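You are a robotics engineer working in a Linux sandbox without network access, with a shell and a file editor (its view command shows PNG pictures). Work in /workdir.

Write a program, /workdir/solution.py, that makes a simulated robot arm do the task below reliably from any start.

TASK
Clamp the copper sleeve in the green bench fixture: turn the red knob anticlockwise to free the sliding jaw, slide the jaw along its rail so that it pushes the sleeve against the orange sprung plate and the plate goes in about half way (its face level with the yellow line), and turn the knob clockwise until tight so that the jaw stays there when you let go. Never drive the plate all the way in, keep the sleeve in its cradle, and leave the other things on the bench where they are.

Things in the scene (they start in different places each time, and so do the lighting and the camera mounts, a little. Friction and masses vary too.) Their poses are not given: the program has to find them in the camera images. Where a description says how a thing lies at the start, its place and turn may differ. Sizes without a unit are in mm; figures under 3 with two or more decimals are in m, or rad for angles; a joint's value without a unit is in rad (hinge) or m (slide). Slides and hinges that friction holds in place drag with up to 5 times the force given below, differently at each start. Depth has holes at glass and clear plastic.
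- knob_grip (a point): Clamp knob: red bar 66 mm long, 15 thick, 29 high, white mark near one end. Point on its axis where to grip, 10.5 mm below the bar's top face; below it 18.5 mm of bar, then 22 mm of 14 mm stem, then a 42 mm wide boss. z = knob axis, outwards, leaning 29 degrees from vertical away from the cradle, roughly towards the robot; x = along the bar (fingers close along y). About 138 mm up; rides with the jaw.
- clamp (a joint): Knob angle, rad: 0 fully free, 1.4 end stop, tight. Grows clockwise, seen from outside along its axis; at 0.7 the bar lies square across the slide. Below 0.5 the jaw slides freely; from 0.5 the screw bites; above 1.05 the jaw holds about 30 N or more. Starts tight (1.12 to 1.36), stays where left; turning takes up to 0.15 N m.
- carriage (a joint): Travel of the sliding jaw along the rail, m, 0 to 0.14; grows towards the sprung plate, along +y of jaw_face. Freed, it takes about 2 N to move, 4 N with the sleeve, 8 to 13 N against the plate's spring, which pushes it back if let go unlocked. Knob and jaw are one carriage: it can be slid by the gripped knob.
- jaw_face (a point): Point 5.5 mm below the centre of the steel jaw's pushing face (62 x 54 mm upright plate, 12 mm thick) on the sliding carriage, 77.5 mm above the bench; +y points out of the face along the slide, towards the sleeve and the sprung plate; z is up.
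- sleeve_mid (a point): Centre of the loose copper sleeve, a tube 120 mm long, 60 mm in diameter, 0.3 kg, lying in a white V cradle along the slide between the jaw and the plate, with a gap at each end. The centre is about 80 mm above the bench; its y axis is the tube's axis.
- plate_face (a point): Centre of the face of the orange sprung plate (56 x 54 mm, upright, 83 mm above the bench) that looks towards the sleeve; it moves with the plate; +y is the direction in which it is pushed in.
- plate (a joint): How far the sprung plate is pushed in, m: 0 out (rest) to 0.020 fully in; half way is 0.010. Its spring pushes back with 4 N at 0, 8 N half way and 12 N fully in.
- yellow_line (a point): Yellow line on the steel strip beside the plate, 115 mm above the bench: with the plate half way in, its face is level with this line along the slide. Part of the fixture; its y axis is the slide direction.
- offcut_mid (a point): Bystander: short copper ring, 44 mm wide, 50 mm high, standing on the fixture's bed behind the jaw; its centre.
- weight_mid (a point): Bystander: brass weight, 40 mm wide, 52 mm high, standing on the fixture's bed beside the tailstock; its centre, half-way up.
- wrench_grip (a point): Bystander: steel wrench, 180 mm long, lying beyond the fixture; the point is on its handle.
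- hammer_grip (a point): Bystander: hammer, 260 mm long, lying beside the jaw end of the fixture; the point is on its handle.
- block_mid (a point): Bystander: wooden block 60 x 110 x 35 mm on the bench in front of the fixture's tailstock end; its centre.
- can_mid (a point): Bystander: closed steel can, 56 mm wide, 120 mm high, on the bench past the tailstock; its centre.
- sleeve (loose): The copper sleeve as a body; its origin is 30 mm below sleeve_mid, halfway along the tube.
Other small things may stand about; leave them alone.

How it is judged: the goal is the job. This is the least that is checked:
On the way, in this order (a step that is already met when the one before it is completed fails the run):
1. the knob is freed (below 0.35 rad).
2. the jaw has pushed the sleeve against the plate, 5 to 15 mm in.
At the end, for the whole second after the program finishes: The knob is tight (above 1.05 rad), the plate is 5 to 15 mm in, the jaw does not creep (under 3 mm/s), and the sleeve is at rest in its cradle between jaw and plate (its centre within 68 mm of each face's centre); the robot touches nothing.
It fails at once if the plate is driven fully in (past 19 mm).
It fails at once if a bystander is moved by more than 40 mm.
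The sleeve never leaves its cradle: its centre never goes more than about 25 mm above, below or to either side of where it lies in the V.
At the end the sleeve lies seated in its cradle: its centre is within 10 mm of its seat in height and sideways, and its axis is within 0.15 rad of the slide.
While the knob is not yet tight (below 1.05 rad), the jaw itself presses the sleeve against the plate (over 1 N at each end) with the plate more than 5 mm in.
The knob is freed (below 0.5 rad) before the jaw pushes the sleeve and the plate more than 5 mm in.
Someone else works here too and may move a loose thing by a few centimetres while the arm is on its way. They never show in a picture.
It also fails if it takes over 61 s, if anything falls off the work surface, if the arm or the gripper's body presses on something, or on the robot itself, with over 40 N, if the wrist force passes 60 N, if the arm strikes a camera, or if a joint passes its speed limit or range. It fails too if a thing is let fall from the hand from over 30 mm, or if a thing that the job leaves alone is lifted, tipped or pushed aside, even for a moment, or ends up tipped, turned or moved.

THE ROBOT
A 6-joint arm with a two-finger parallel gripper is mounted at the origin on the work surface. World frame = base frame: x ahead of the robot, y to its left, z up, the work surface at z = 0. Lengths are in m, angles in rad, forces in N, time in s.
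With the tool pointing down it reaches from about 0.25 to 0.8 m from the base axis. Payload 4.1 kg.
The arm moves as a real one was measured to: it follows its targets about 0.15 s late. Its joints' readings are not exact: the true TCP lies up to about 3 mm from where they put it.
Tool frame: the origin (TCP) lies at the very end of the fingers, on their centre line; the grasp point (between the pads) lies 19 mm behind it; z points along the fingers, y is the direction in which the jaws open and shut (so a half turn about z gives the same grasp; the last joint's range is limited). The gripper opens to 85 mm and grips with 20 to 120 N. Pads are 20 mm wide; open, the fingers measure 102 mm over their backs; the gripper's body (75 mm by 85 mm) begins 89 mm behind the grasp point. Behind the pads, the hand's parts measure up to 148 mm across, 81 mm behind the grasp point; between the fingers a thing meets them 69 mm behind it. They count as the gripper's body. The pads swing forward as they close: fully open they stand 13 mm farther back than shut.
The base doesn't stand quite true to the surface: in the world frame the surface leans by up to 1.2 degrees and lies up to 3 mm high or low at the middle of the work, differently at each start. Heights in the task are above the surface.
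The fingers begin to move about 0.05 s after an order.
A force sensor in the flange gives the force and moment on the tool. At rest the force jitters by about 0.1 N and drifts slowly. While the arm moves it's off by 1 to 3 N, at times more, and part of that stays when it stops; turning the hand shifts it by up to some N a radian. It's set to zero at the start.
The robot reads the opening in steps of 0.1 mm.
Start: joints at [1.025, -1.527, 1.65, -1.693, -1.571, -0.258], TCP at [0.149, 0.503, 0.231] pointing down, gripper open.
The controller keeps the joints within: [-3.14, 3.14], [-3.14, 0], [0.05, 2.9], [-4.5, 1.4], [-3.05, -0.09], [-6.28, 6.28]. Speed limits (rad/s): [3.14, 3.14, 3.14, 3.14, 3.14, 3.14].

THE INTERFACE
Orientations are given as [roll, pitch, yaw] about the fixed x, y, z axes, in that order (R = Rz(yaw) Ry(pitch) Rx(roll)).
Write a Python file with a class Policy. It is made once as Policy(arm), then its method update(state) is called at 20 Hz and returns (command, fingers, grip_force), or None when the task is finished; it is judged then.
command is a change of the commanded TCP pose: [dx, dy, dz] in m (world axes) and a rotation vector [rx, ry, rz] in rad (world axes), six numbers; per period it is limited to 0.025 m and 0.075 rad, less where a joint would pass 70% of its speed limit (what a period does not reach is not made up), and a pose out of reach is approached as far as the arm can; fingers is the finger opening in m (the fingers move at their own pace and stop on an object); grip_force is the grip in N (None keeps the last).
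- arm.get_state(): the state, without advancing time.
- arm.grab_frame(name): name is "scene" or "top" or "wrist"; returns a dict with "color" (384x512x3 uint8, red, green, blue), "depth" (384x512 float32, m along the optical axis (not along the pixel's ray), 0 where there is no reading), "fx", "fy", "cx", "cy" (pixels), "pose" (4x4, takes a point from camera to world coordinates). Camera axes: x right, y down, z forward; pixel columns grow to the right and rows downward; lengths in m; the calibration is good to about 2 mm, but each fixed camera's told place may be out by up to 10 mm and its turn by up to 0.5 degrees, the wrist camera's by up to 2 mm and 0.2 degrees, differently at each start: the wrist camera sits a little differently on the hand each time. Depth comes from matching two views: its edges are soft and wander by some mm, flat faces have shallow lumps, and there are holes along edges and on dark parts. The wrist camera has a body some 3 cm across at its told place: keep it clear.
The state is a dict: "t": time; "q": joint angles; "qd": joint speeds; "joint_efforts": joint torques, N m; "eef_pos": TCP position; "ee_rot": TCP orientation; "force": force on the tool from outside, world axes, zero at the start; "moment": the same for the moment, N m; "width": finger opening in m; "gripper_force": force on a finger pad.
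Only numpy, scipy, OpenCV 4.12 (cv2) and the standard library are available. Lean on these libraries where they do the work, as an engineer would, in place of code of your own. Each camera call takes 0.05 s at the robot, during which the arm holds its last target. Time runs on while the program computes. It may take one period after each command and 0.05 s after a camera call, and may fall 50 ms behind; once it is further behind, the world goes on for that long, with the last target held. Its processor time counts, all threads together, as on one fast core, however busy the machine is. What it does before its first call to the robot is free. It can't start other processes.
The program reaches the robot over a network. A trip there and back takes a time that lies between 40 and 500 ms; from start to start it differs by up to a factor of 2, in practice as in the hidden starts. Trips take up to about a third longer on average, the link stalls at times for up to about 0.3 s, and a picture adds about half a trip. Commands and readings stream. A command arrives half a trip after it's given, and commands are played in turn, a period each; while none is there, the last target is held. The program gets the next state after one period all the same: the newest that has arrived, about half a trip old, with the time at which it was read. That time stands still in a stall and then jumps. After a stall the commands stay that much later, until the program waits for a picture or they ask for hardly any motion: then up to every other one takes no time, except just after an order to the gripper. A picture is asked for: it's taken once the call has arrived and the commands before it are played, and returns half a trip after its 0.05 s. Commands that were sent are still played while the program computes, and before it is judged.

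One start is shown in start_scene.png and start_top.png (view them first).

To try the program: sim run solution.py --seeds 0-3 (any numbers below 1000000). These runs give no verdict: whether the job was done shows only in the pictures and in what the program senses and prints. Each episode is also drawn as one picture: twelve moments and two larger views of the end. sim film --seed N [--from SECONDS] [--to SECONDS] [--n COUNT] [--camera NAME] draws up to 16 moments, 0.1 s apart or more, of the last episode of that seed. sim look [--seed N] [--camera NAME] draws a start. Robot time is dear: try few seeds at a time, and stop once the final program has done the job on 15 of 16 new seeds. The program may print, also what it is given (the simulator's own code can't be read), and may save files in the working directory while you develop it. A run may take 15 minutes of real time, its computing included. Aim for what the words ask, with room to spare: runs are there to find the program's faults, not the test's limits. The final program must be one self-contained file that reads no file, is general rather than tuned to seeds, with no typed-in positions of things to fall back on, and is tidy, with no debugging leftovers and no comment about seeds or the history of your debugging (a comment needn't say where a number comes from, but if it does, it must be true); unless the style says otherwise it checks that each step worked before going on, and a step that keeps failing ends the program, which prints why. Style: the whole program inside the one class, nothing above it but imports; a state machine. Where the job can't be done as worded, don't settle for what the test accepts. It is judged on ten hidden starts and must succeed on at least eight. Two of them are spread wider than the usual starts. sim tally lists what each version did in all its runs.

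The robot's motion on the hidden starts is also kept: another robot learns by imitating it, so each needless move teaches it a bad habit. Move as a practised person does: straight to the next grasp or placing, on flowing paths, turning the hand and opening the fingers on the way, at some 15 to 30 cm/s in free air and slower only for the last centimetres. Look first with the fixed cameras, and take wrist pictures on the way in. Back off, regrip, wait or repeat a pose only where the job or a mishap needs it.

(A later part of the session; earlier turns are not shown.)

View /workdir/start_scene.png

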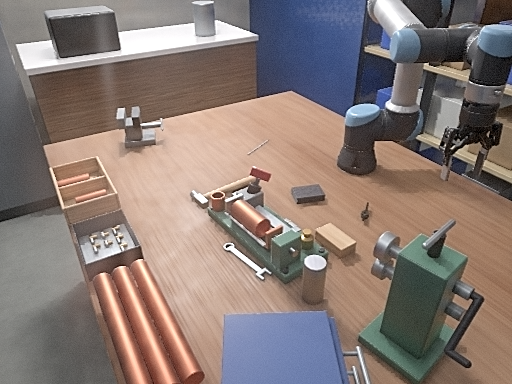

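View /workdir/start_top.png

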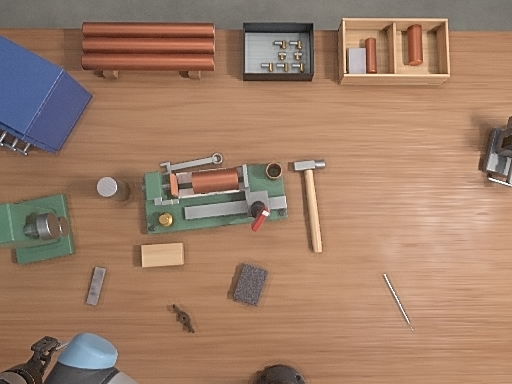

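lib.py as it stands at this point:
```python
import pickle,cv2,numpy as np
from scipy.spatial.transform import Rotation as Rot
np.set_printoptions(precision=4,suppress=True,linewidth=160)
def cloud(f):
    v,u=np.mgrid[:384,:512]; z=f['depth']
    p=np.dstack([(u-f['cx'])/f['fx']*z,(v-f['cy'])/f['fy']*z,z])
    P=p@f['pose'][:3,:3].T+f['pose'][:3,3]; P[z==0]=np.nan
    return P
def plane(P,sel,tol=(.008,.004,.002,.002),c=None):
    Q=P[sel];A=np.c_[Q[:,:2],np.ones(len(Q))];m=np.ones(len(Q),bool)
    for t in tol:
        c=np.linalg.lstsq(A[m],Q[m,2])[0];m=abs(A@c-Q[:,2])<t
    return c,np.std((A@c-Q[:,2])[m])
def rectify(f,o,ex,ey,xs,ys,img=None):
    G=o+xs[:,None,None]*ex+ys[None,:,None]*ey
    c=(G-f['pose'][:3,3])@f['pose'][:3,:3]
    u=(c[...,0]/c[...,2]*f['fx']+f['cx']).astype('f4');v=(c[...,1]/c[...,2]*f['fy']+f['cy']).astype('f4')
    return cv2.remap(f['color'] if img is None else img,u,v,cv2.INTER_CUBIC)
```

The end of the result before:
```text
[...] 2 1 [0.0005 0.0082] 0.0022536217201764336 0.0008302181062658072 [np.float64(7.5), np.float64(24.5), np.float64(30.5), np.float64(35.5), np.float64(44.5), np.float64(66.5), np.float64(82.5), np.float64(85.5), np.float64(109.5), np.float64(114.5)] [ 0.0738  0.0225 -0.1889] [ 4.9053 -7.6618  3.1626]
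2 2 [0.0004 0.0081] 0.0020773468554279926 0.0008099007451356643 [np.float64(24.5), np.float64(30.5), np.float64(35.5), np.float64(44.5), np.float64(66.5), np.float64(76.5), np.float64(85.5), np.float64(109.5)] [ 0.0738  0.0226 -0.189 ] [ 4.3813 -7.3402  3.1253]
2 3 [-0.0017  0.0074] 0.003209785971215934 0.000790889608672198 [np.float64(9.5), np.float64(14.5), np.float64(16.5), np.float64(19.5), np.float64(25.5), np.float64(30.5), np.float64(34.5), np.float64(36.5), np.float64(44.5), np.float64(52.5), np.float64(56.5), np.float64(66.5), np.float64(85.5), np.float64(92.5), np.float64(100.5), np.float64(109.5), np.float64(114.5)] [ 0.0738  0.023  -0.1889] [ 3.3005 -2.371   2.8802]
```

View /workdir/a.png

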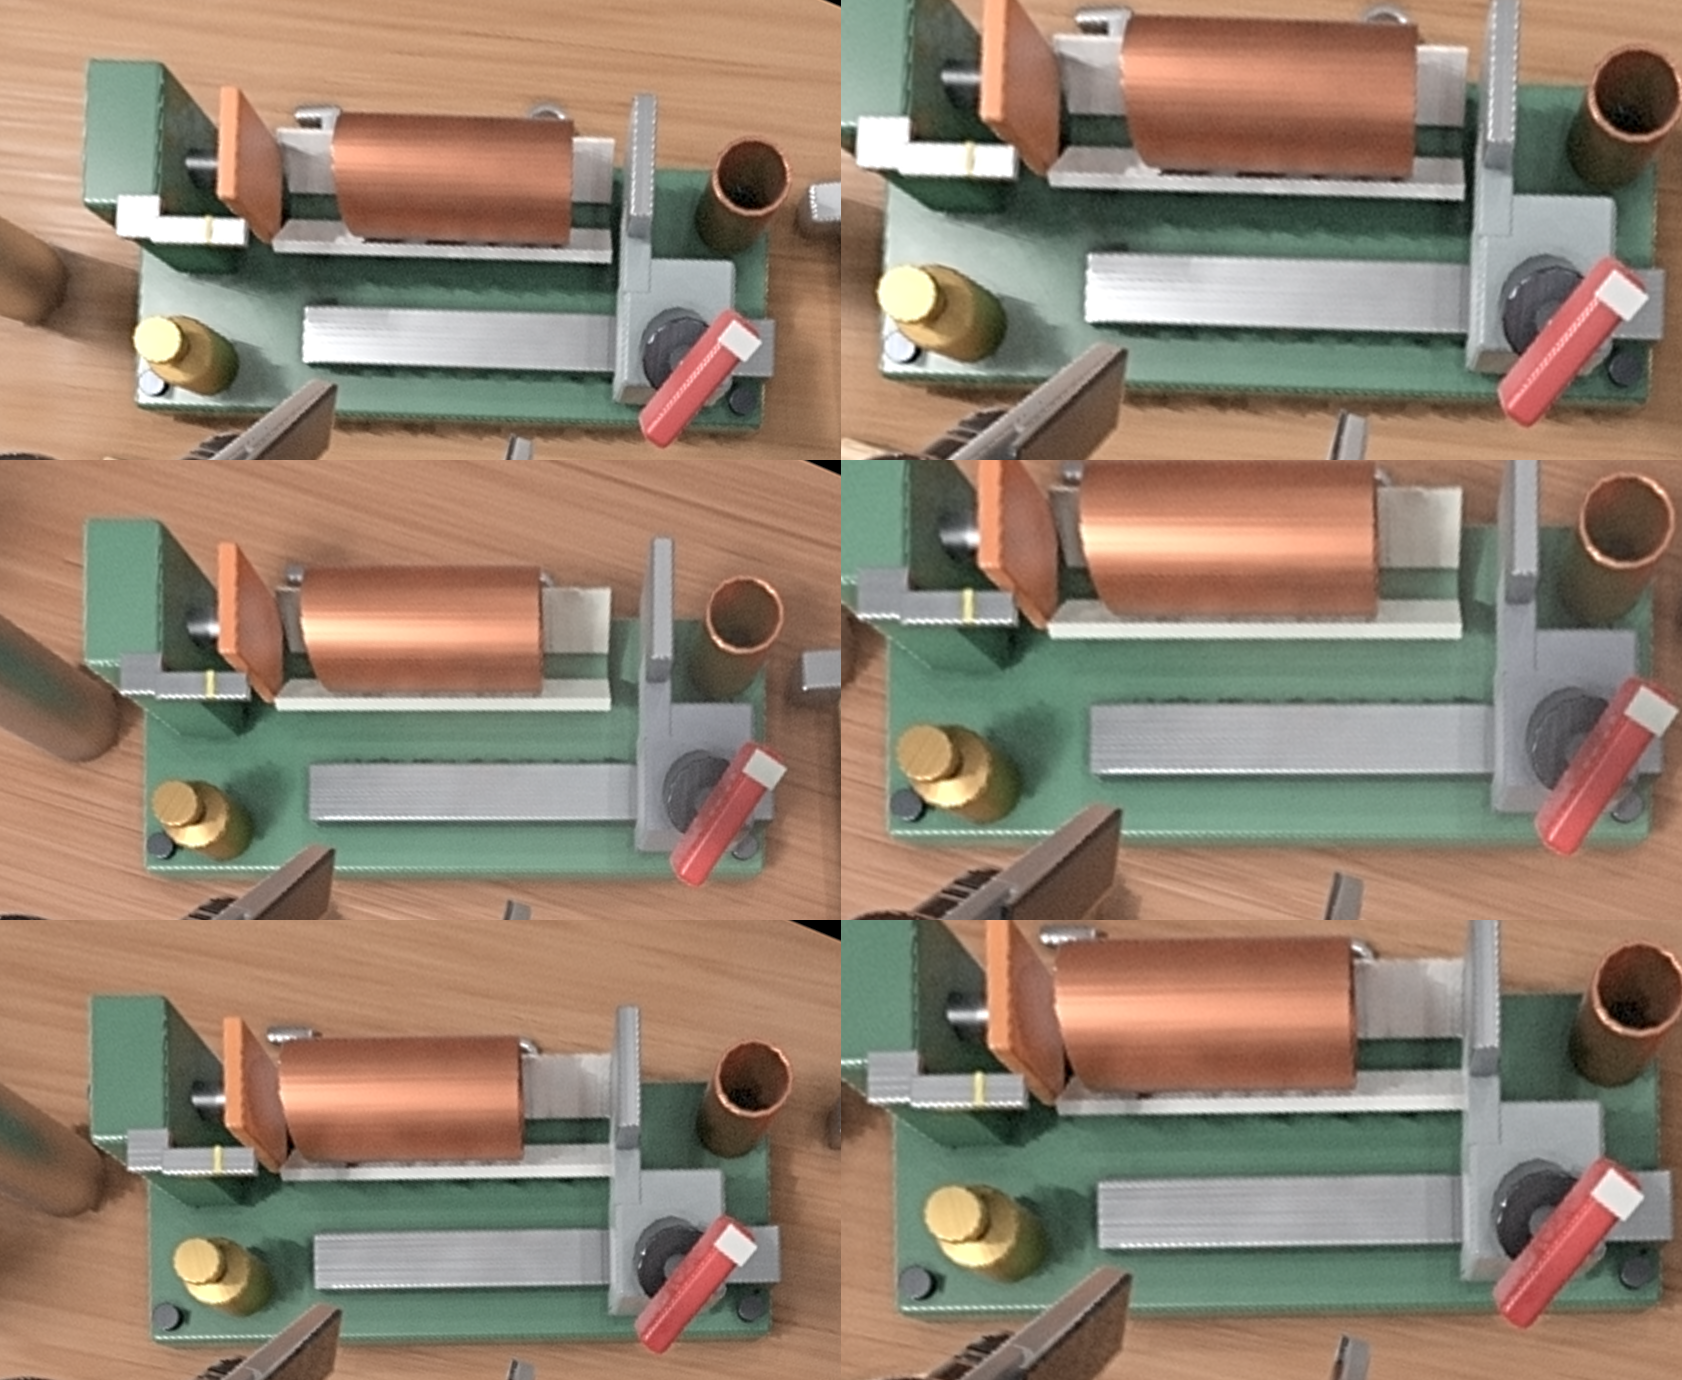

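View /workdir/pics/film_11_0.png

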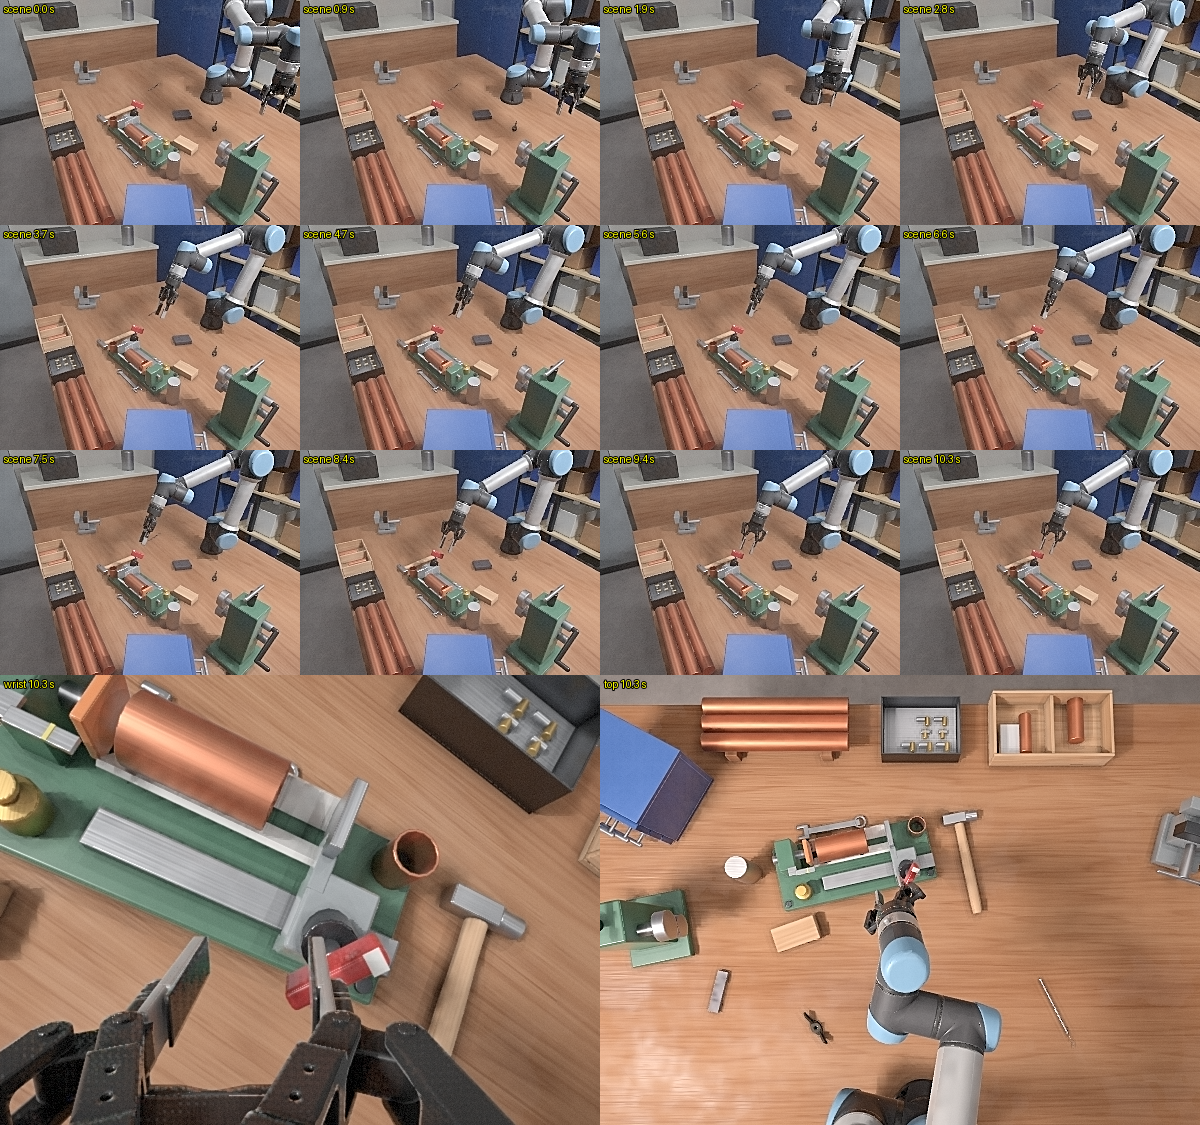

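```bash
cd /workdir; cat > t3.py <<'E'
from lib import *
from scipy.optimize import least_squares
from scipy import ndimage as ndi
import itertools,time
def proj(f,p):
    c=(p-f['pose'][:3,3])@f['pose'][:3,:3]
    return c[...,:2]/c[...,2:]*[f['fx'],f['fy']]+[f['cx'],f['cy']]
rows=[];ks=[]
for k in range(3):
    D=pickle.load(open(f'wd/s{k}.pkl','rb'));F0=D['F'];K=D['k']
    for i,w in enumerate(D['w']):
        P=cloud(w);c,s=plane(P,abs(P[...,2])<.015)
        n=np.r_[-c[:2],1];n/=np.linalg.norm(n)
        ey=F0[:,1]-n*(n@F0[:,1]);ey/=np.linalg.norm(ey);ex=np.cross(ey,n)
        o=np.r_[K[:2],c@np.r_[K[:2],1]];F=np.c_[ex,ey,n]
        L=(P-o)@F
        gray=cv2.cvtColor(w['color'],cv2.COLOR_RGB2GRAY)
        t=time.process_time()
        seg=cv2.createLineSegmentDetector().detect(gray)[0].reshape(-1,2,2)
        t=time.process_time()-t
        rays=np.concatenate([(seg-[w['cx'],w['cy']])/[w['fx'],w['fy']],np.ones((len(seg),2,1))],2)@w['pose'][:3,:3].T@F
        d=np.diff(rays[...,:2]/-rays[...,2:],axis=1)[:,0]
        ang=np.arctan(-d[:,0]/d[:,1]);ln=np.linalg.norm(seg[:,1]-seg[:,0],axis=1)
        mid=seg.mean(1).round().astype(int).clip(0,[511,383]);hh=L[mid[:,1],mid[:,0],2]
        m=(abs(ang)<.15)&(ln>40)&(hh>.015)&(hh<.08)
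        srt=np.argsort(ang[m]);cw=np.cumsum(ln[m][srt]**2);a0=ang[m][srt][np.searchsorted(cw,cw[-1]/2)]
        g=m&(abs(ang-a0)<.012);a=np.average(ang[g],weights=ln[g]**2)
        F=F@Rot.from_euler('z',a).as_matrix();L=(P-o)@F
        print(k,i,'yaw %.4f'%np.arctan2(-F[0,1],F[1,1]),'t',round(t,3),np.c_[ang[m]-a,ln[m]].T.round(3).tolist())
        R,G,B=w['color'].astype('f4').transpose(2,0,1)
        red=R-G-1.5*np.maximum(G-B,0)
        core=(red>30)&(L[...,2]>.115)&(L[...,2]<.175)&(np.linalg.norm(L[...,:2],axis=2)<.08)
        lvl=np.median(red[core]);lab,_=ndi.label(red>lvl*.45,np.ones((3,3)))
        ids=np.unique(lab[core]);ids=ids[ids>0];mask=np.isin(lab,ids)
        A=F@Rot.from_euler('y',-.5).as_matrix();ax=A[:,2]
        hs=(P[ndi.binary_erosion(mask,iterations=3)]-o)@ax;hs=hs[np.isfinite(hs)]
        top=np.percentile(hs,70)
        pix=np.argwhere(mask)[:,::-1];hull=cv2.convexHull(pix)[:,0]
        th=np.linspace(0,2*np.pi,48,endpoint=False);dirs=np.c_[np.cos(th),np.sin(th)]
        sup=(hull@dirs.T).max(0)+.3
        r=.003;cor=np.array(list(itertools.product([-.033+r,.033-r],[-.0075+r,.0075-r],[.0105-r,-.0185+r])))
        c0=np.nanmean(P[core]-o,0)@A
        def pose(x): return o+A@np.r_[x[:2],top-.0105],A@Rot.from_euler('z',.7-x[2]).as_matrix()
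        def res(x):
            p,Rk=pose(x);return (proj(w,p+cor@Rk.T)@dirs.T).max(0)+x[3]-sup
        sol=least_squares(res,[c0[0],c0[1],1.24,4],loss='soft_l1',f_scale=.5,x_scale=[.001,.001,.03,1])
        p,Rk=pose(sol.x);kl=(p-o)@F
        print('   knob',p,kl*1000,sol.x[2:],np.std(sol.fun).round(2),np.percentile(hs,[10,30,50,70,90])*1000)
        o2=o+F@np.r_[kl[:2],0]
        xs=np.arange(.16,-.0,-.0005);ys=np.arange(.30,-.0,-.0005)
        im=rectify(w,o2+n*.11,F[:,0],F[:,1],xs,ys)
        im[::20,::20]=255;im[::100,::100]=0
        rows.append(im)
        big=cv2.resize(w['color'],None,fx=4,fy=4,interpolation=cv2.INTER_CUBIC)
        cv2.drawContours(big,cv2.findContours(cv2.resize(mask.astype('u1'),None,fx=4,fy=4,interpolation=0),0,1)[0],-1,(0,255,0))
        cor2=np.array(list(itertools.product([-.033,.033],[-.0075,.0075],[.0105,-.0185])))
        for q in proj(w,p+cor2@Rk.T): cv2.circle(big,(q*4+1.5).round().astype(int),2,(0,0,255),-1)
        ks.append(cv2.getRectSubPix(big,(440,440),tuple(map(float,proj(w,p)*4))))
cv2.imwrite('a.png',np.hstack([np.vstack(rows[j*4:j*4+4]) for j in range(3)])[...,::-1])
cv2.imwrite('b.png',np.vstack([np.hstack(ks[j*4:j*4+4]) for j in range(3)])[...,::-1])
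E
python3 t3.py
```

View /workdir/a.png

View /workdir/b.png

```text
0 0 yaw 0.0865 t 0.017 [[0.0, 0.001, 0.009, 0.002, -0.005, 0.003, -0.083, -0.003, -0.012, 0.02, 0.011], [157.979, 116.221, 41.033, 149.761, 72.464, 42.435, 84.889, 151.577, 41.229, 46.549, 41.891]]
   knob [ 0.534  -0.0451  0.1348] [-17.5688  -2.1355 139.4221] [1.276  1.8145] 0.62 [128.6516 137.2152 140.4126 141.2773 142.0553]
0 1 yaw 0.0865 t 0.016 [[-0.002, -0.001, 0.004, 0.003, -0.006, 0.007, -0.083, 0.109, 0.005, -0.01, -0.086, -0.082, 0.004], [88.848, 158.203, 145.344, 116.303, 107.354, 81.633, 76.593, 46.114, 60.376, 91.819, 56.469, 45.877, 40.252]]
   knob [ 0.533  -0.044   0.1348] [-18.5873  -0.9016 139.733 ] [1.299  1.5079] 0.51 [139.6232 141.1225 141.6218 142.0384 142.6821]
0 2 yaw 0.0894 t 0.015 [[-0.0, -0.0, -0.007, -0.002, 0.007, 0.007, -0.014, 0.002, -0.053, 0.001, -0.002, 0.108], [49.855, 146.548, 40.308, 121.544, 41.553, 74.475, 51.421, 41.916, 55.946, 76.125, 75.039, 46.5]]
   knob [ 0.533  -0.0428  0.1345] [-18.5888   0.2985 139.5664] [1.2871 1.5878] 0.53 [140.2055 141.1109 141.4991 141.8929 142.427 ]
0 3 yaw 0.0855 t 0.015 [[-0.001, 0.001, 0.0, 0.005, 0.004, -0.004, 0.118, 0.003, -0.005, 0.004, -0.1, -0.002, -0.003, -0.082, 0.003], [198.464, 209.078, 148.7, 188.394, 47.515, 195.666, 45.497, 96.768, 119.148, 119.641, 65.827, 158.225, 43.592, 41.265, 45.841]]
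   knob [ 0.5357 -0.0469  0.1349] [-16.0554  -4.0476 138.7703] [1.2877 2.7217] 0.58 [121.9185 129.2958 135.1207 139.9797 141.1943]
1 0 yaw 0.3044 t 0.013 [[0.002, -0.001, -0.001, 0.081, 0.0, -0.0, -0.002, -0.002, 0.055, -0.002, -0.007, 0.003, -0.005], [159.722, 156.147, 156.967, 47.12, 156.968, 61.301, 62.851, 114.7, 41.549, 106.792, 43.102, 156.132, 52.199]]
   knob [0.5019 0.0002 0.1393] [ -7.5599 -15.1406 138.1346] [1.2053 2.1895] 0.84 [125.5172 132.3819 134.5808 135.3489 136.1075]
1 1 yaw 0.3050 t 0.014 [[0.001, 0.001, -0.001, 0.001, 0.049, 0.003, -0.002, -0.001, 0.002], [101.837, 117.527, 154.334, 93.971, 44.786, 102.353, 140.962, 43.073, 55.942]]
   knob [0.5014 0.0005 0.1394] [ -8.0006 -14.654  138.4577] [1.2209 1.9183] 0.75 [134.2744 135.0622 135.4451 135.8438 136.4509]
1 2 yaw 0.3031 t 0.012 [[0.004, 0.001, 0.079, 0.019, 0.001, 0.001, -0.005, 0.006, -0.002], [62.804, 102.45, 53.473, 47.169, 155.849, 63.156, 80.009, 62.623, 141.271]]
   knob [0.5014 0.0013 0.1391] [ -7.7913 -13.9245 138.3776] [1.2014 2.1845] 0.38 [133.4913 134.7836 135.252  135.6731 136.2903]
1 3 yaw 0.3047 t 0.015 [[0.001, -0.001, -0.001, -0.0, 0.002, -0.0, -0.001, -0.001, 0.055, -0.005, -0.002, -0.001], [210.424, 206.852, 199.01, 203.512, 254.091, 134.279, 154.969, 182.294, 43.658, 85.036, 49.865, 66.001]]
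   knob [ 0.5096 -0.0024  0.1422] [ -1.2169 -19.9488 141.2456] [ 1.2504 -4.3163] 3.54 [117.908  124.9858 132.587  135.0381 136.0558]
2 0 yaw 0.2243 t 0.014 [[-0.002, 0.0, -0.003, 0.001, -0.0, 0.001, 0.003, -0.003, 0.003, -0.001, -0.007], [158.105, 144.665, 40.332, 86.186, 40.716, 53.763, 142.719, 42.271, 148.242, 140.708, 104.401]]
   knob [0.5562 0.0284 0.1413] [-11.628    0.1449 138.4101] [1.3104 1.5964] 0.74 [125.9613 134.4277 136.7895 137.5411 138.4073]
2 1 yaw 0.2245 t 0.015 [[-0.002, 0.001, 0.0, -0.01, -0.03, 0.003, 0.004, -0.006, -0.001, -0.003], [155.659, 85.096, 94.11, 49.298, 45.891, 140.953, 98.461, 65.443, 86.098, 65.441]]
   knob [0.5549 0.029  0.141 ] [-12.702    0.933  138.5252] [1.3456 1.5579] 0.67 [136.3325 137.2677 137.6819 138.157  138.7711]
2 2 yaw 0.2251 t 0.014 [[-0.003, -0.0, -0.005, 0.003, -0.002, -0.005, 0.005, 0.004, -0.029, 0.004, -0.003, -0.005, 0.002, -0.006], [158.464, 45.012, 53.398, 45.053, 69.432, 41.385, 44.775, 140.195, 48.234, 61.731, 42.656, 60.023, 78.041, 43.101]]
   knob [0.5548 0.0298 0.141 ] [-12.693    1.7798 138.695 ] [1.3271 1.6017] 0.56 [136.6322 137.4933 137.9094 138.3017 138.8268]
2 3 yaw 0.2249 t 0.015 [[-0.002, -0.001, -0.001, 0.004, -0.002, 0.001, 0.004, -0.036, 0.001, -0.001, -0.002, 0.004, -0.006, -0.01, -0.015, -0.002, -0.002], [210.839, 192.683, 50.894, 165.099, 45.918, 230.108, 187.837, 42.498, 114.615, 90.106, 188.099, 48.101, 42.518, 73.866, 67.14, 147.229, 40.868]]
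   knob [0.5583 0.0264 0.1417] [-10.3572  -2.3587 138.3515] [1.3167 2.4862] 0.82 [121.0618 129.0433 135.2472 136.8803 138.0181]
```

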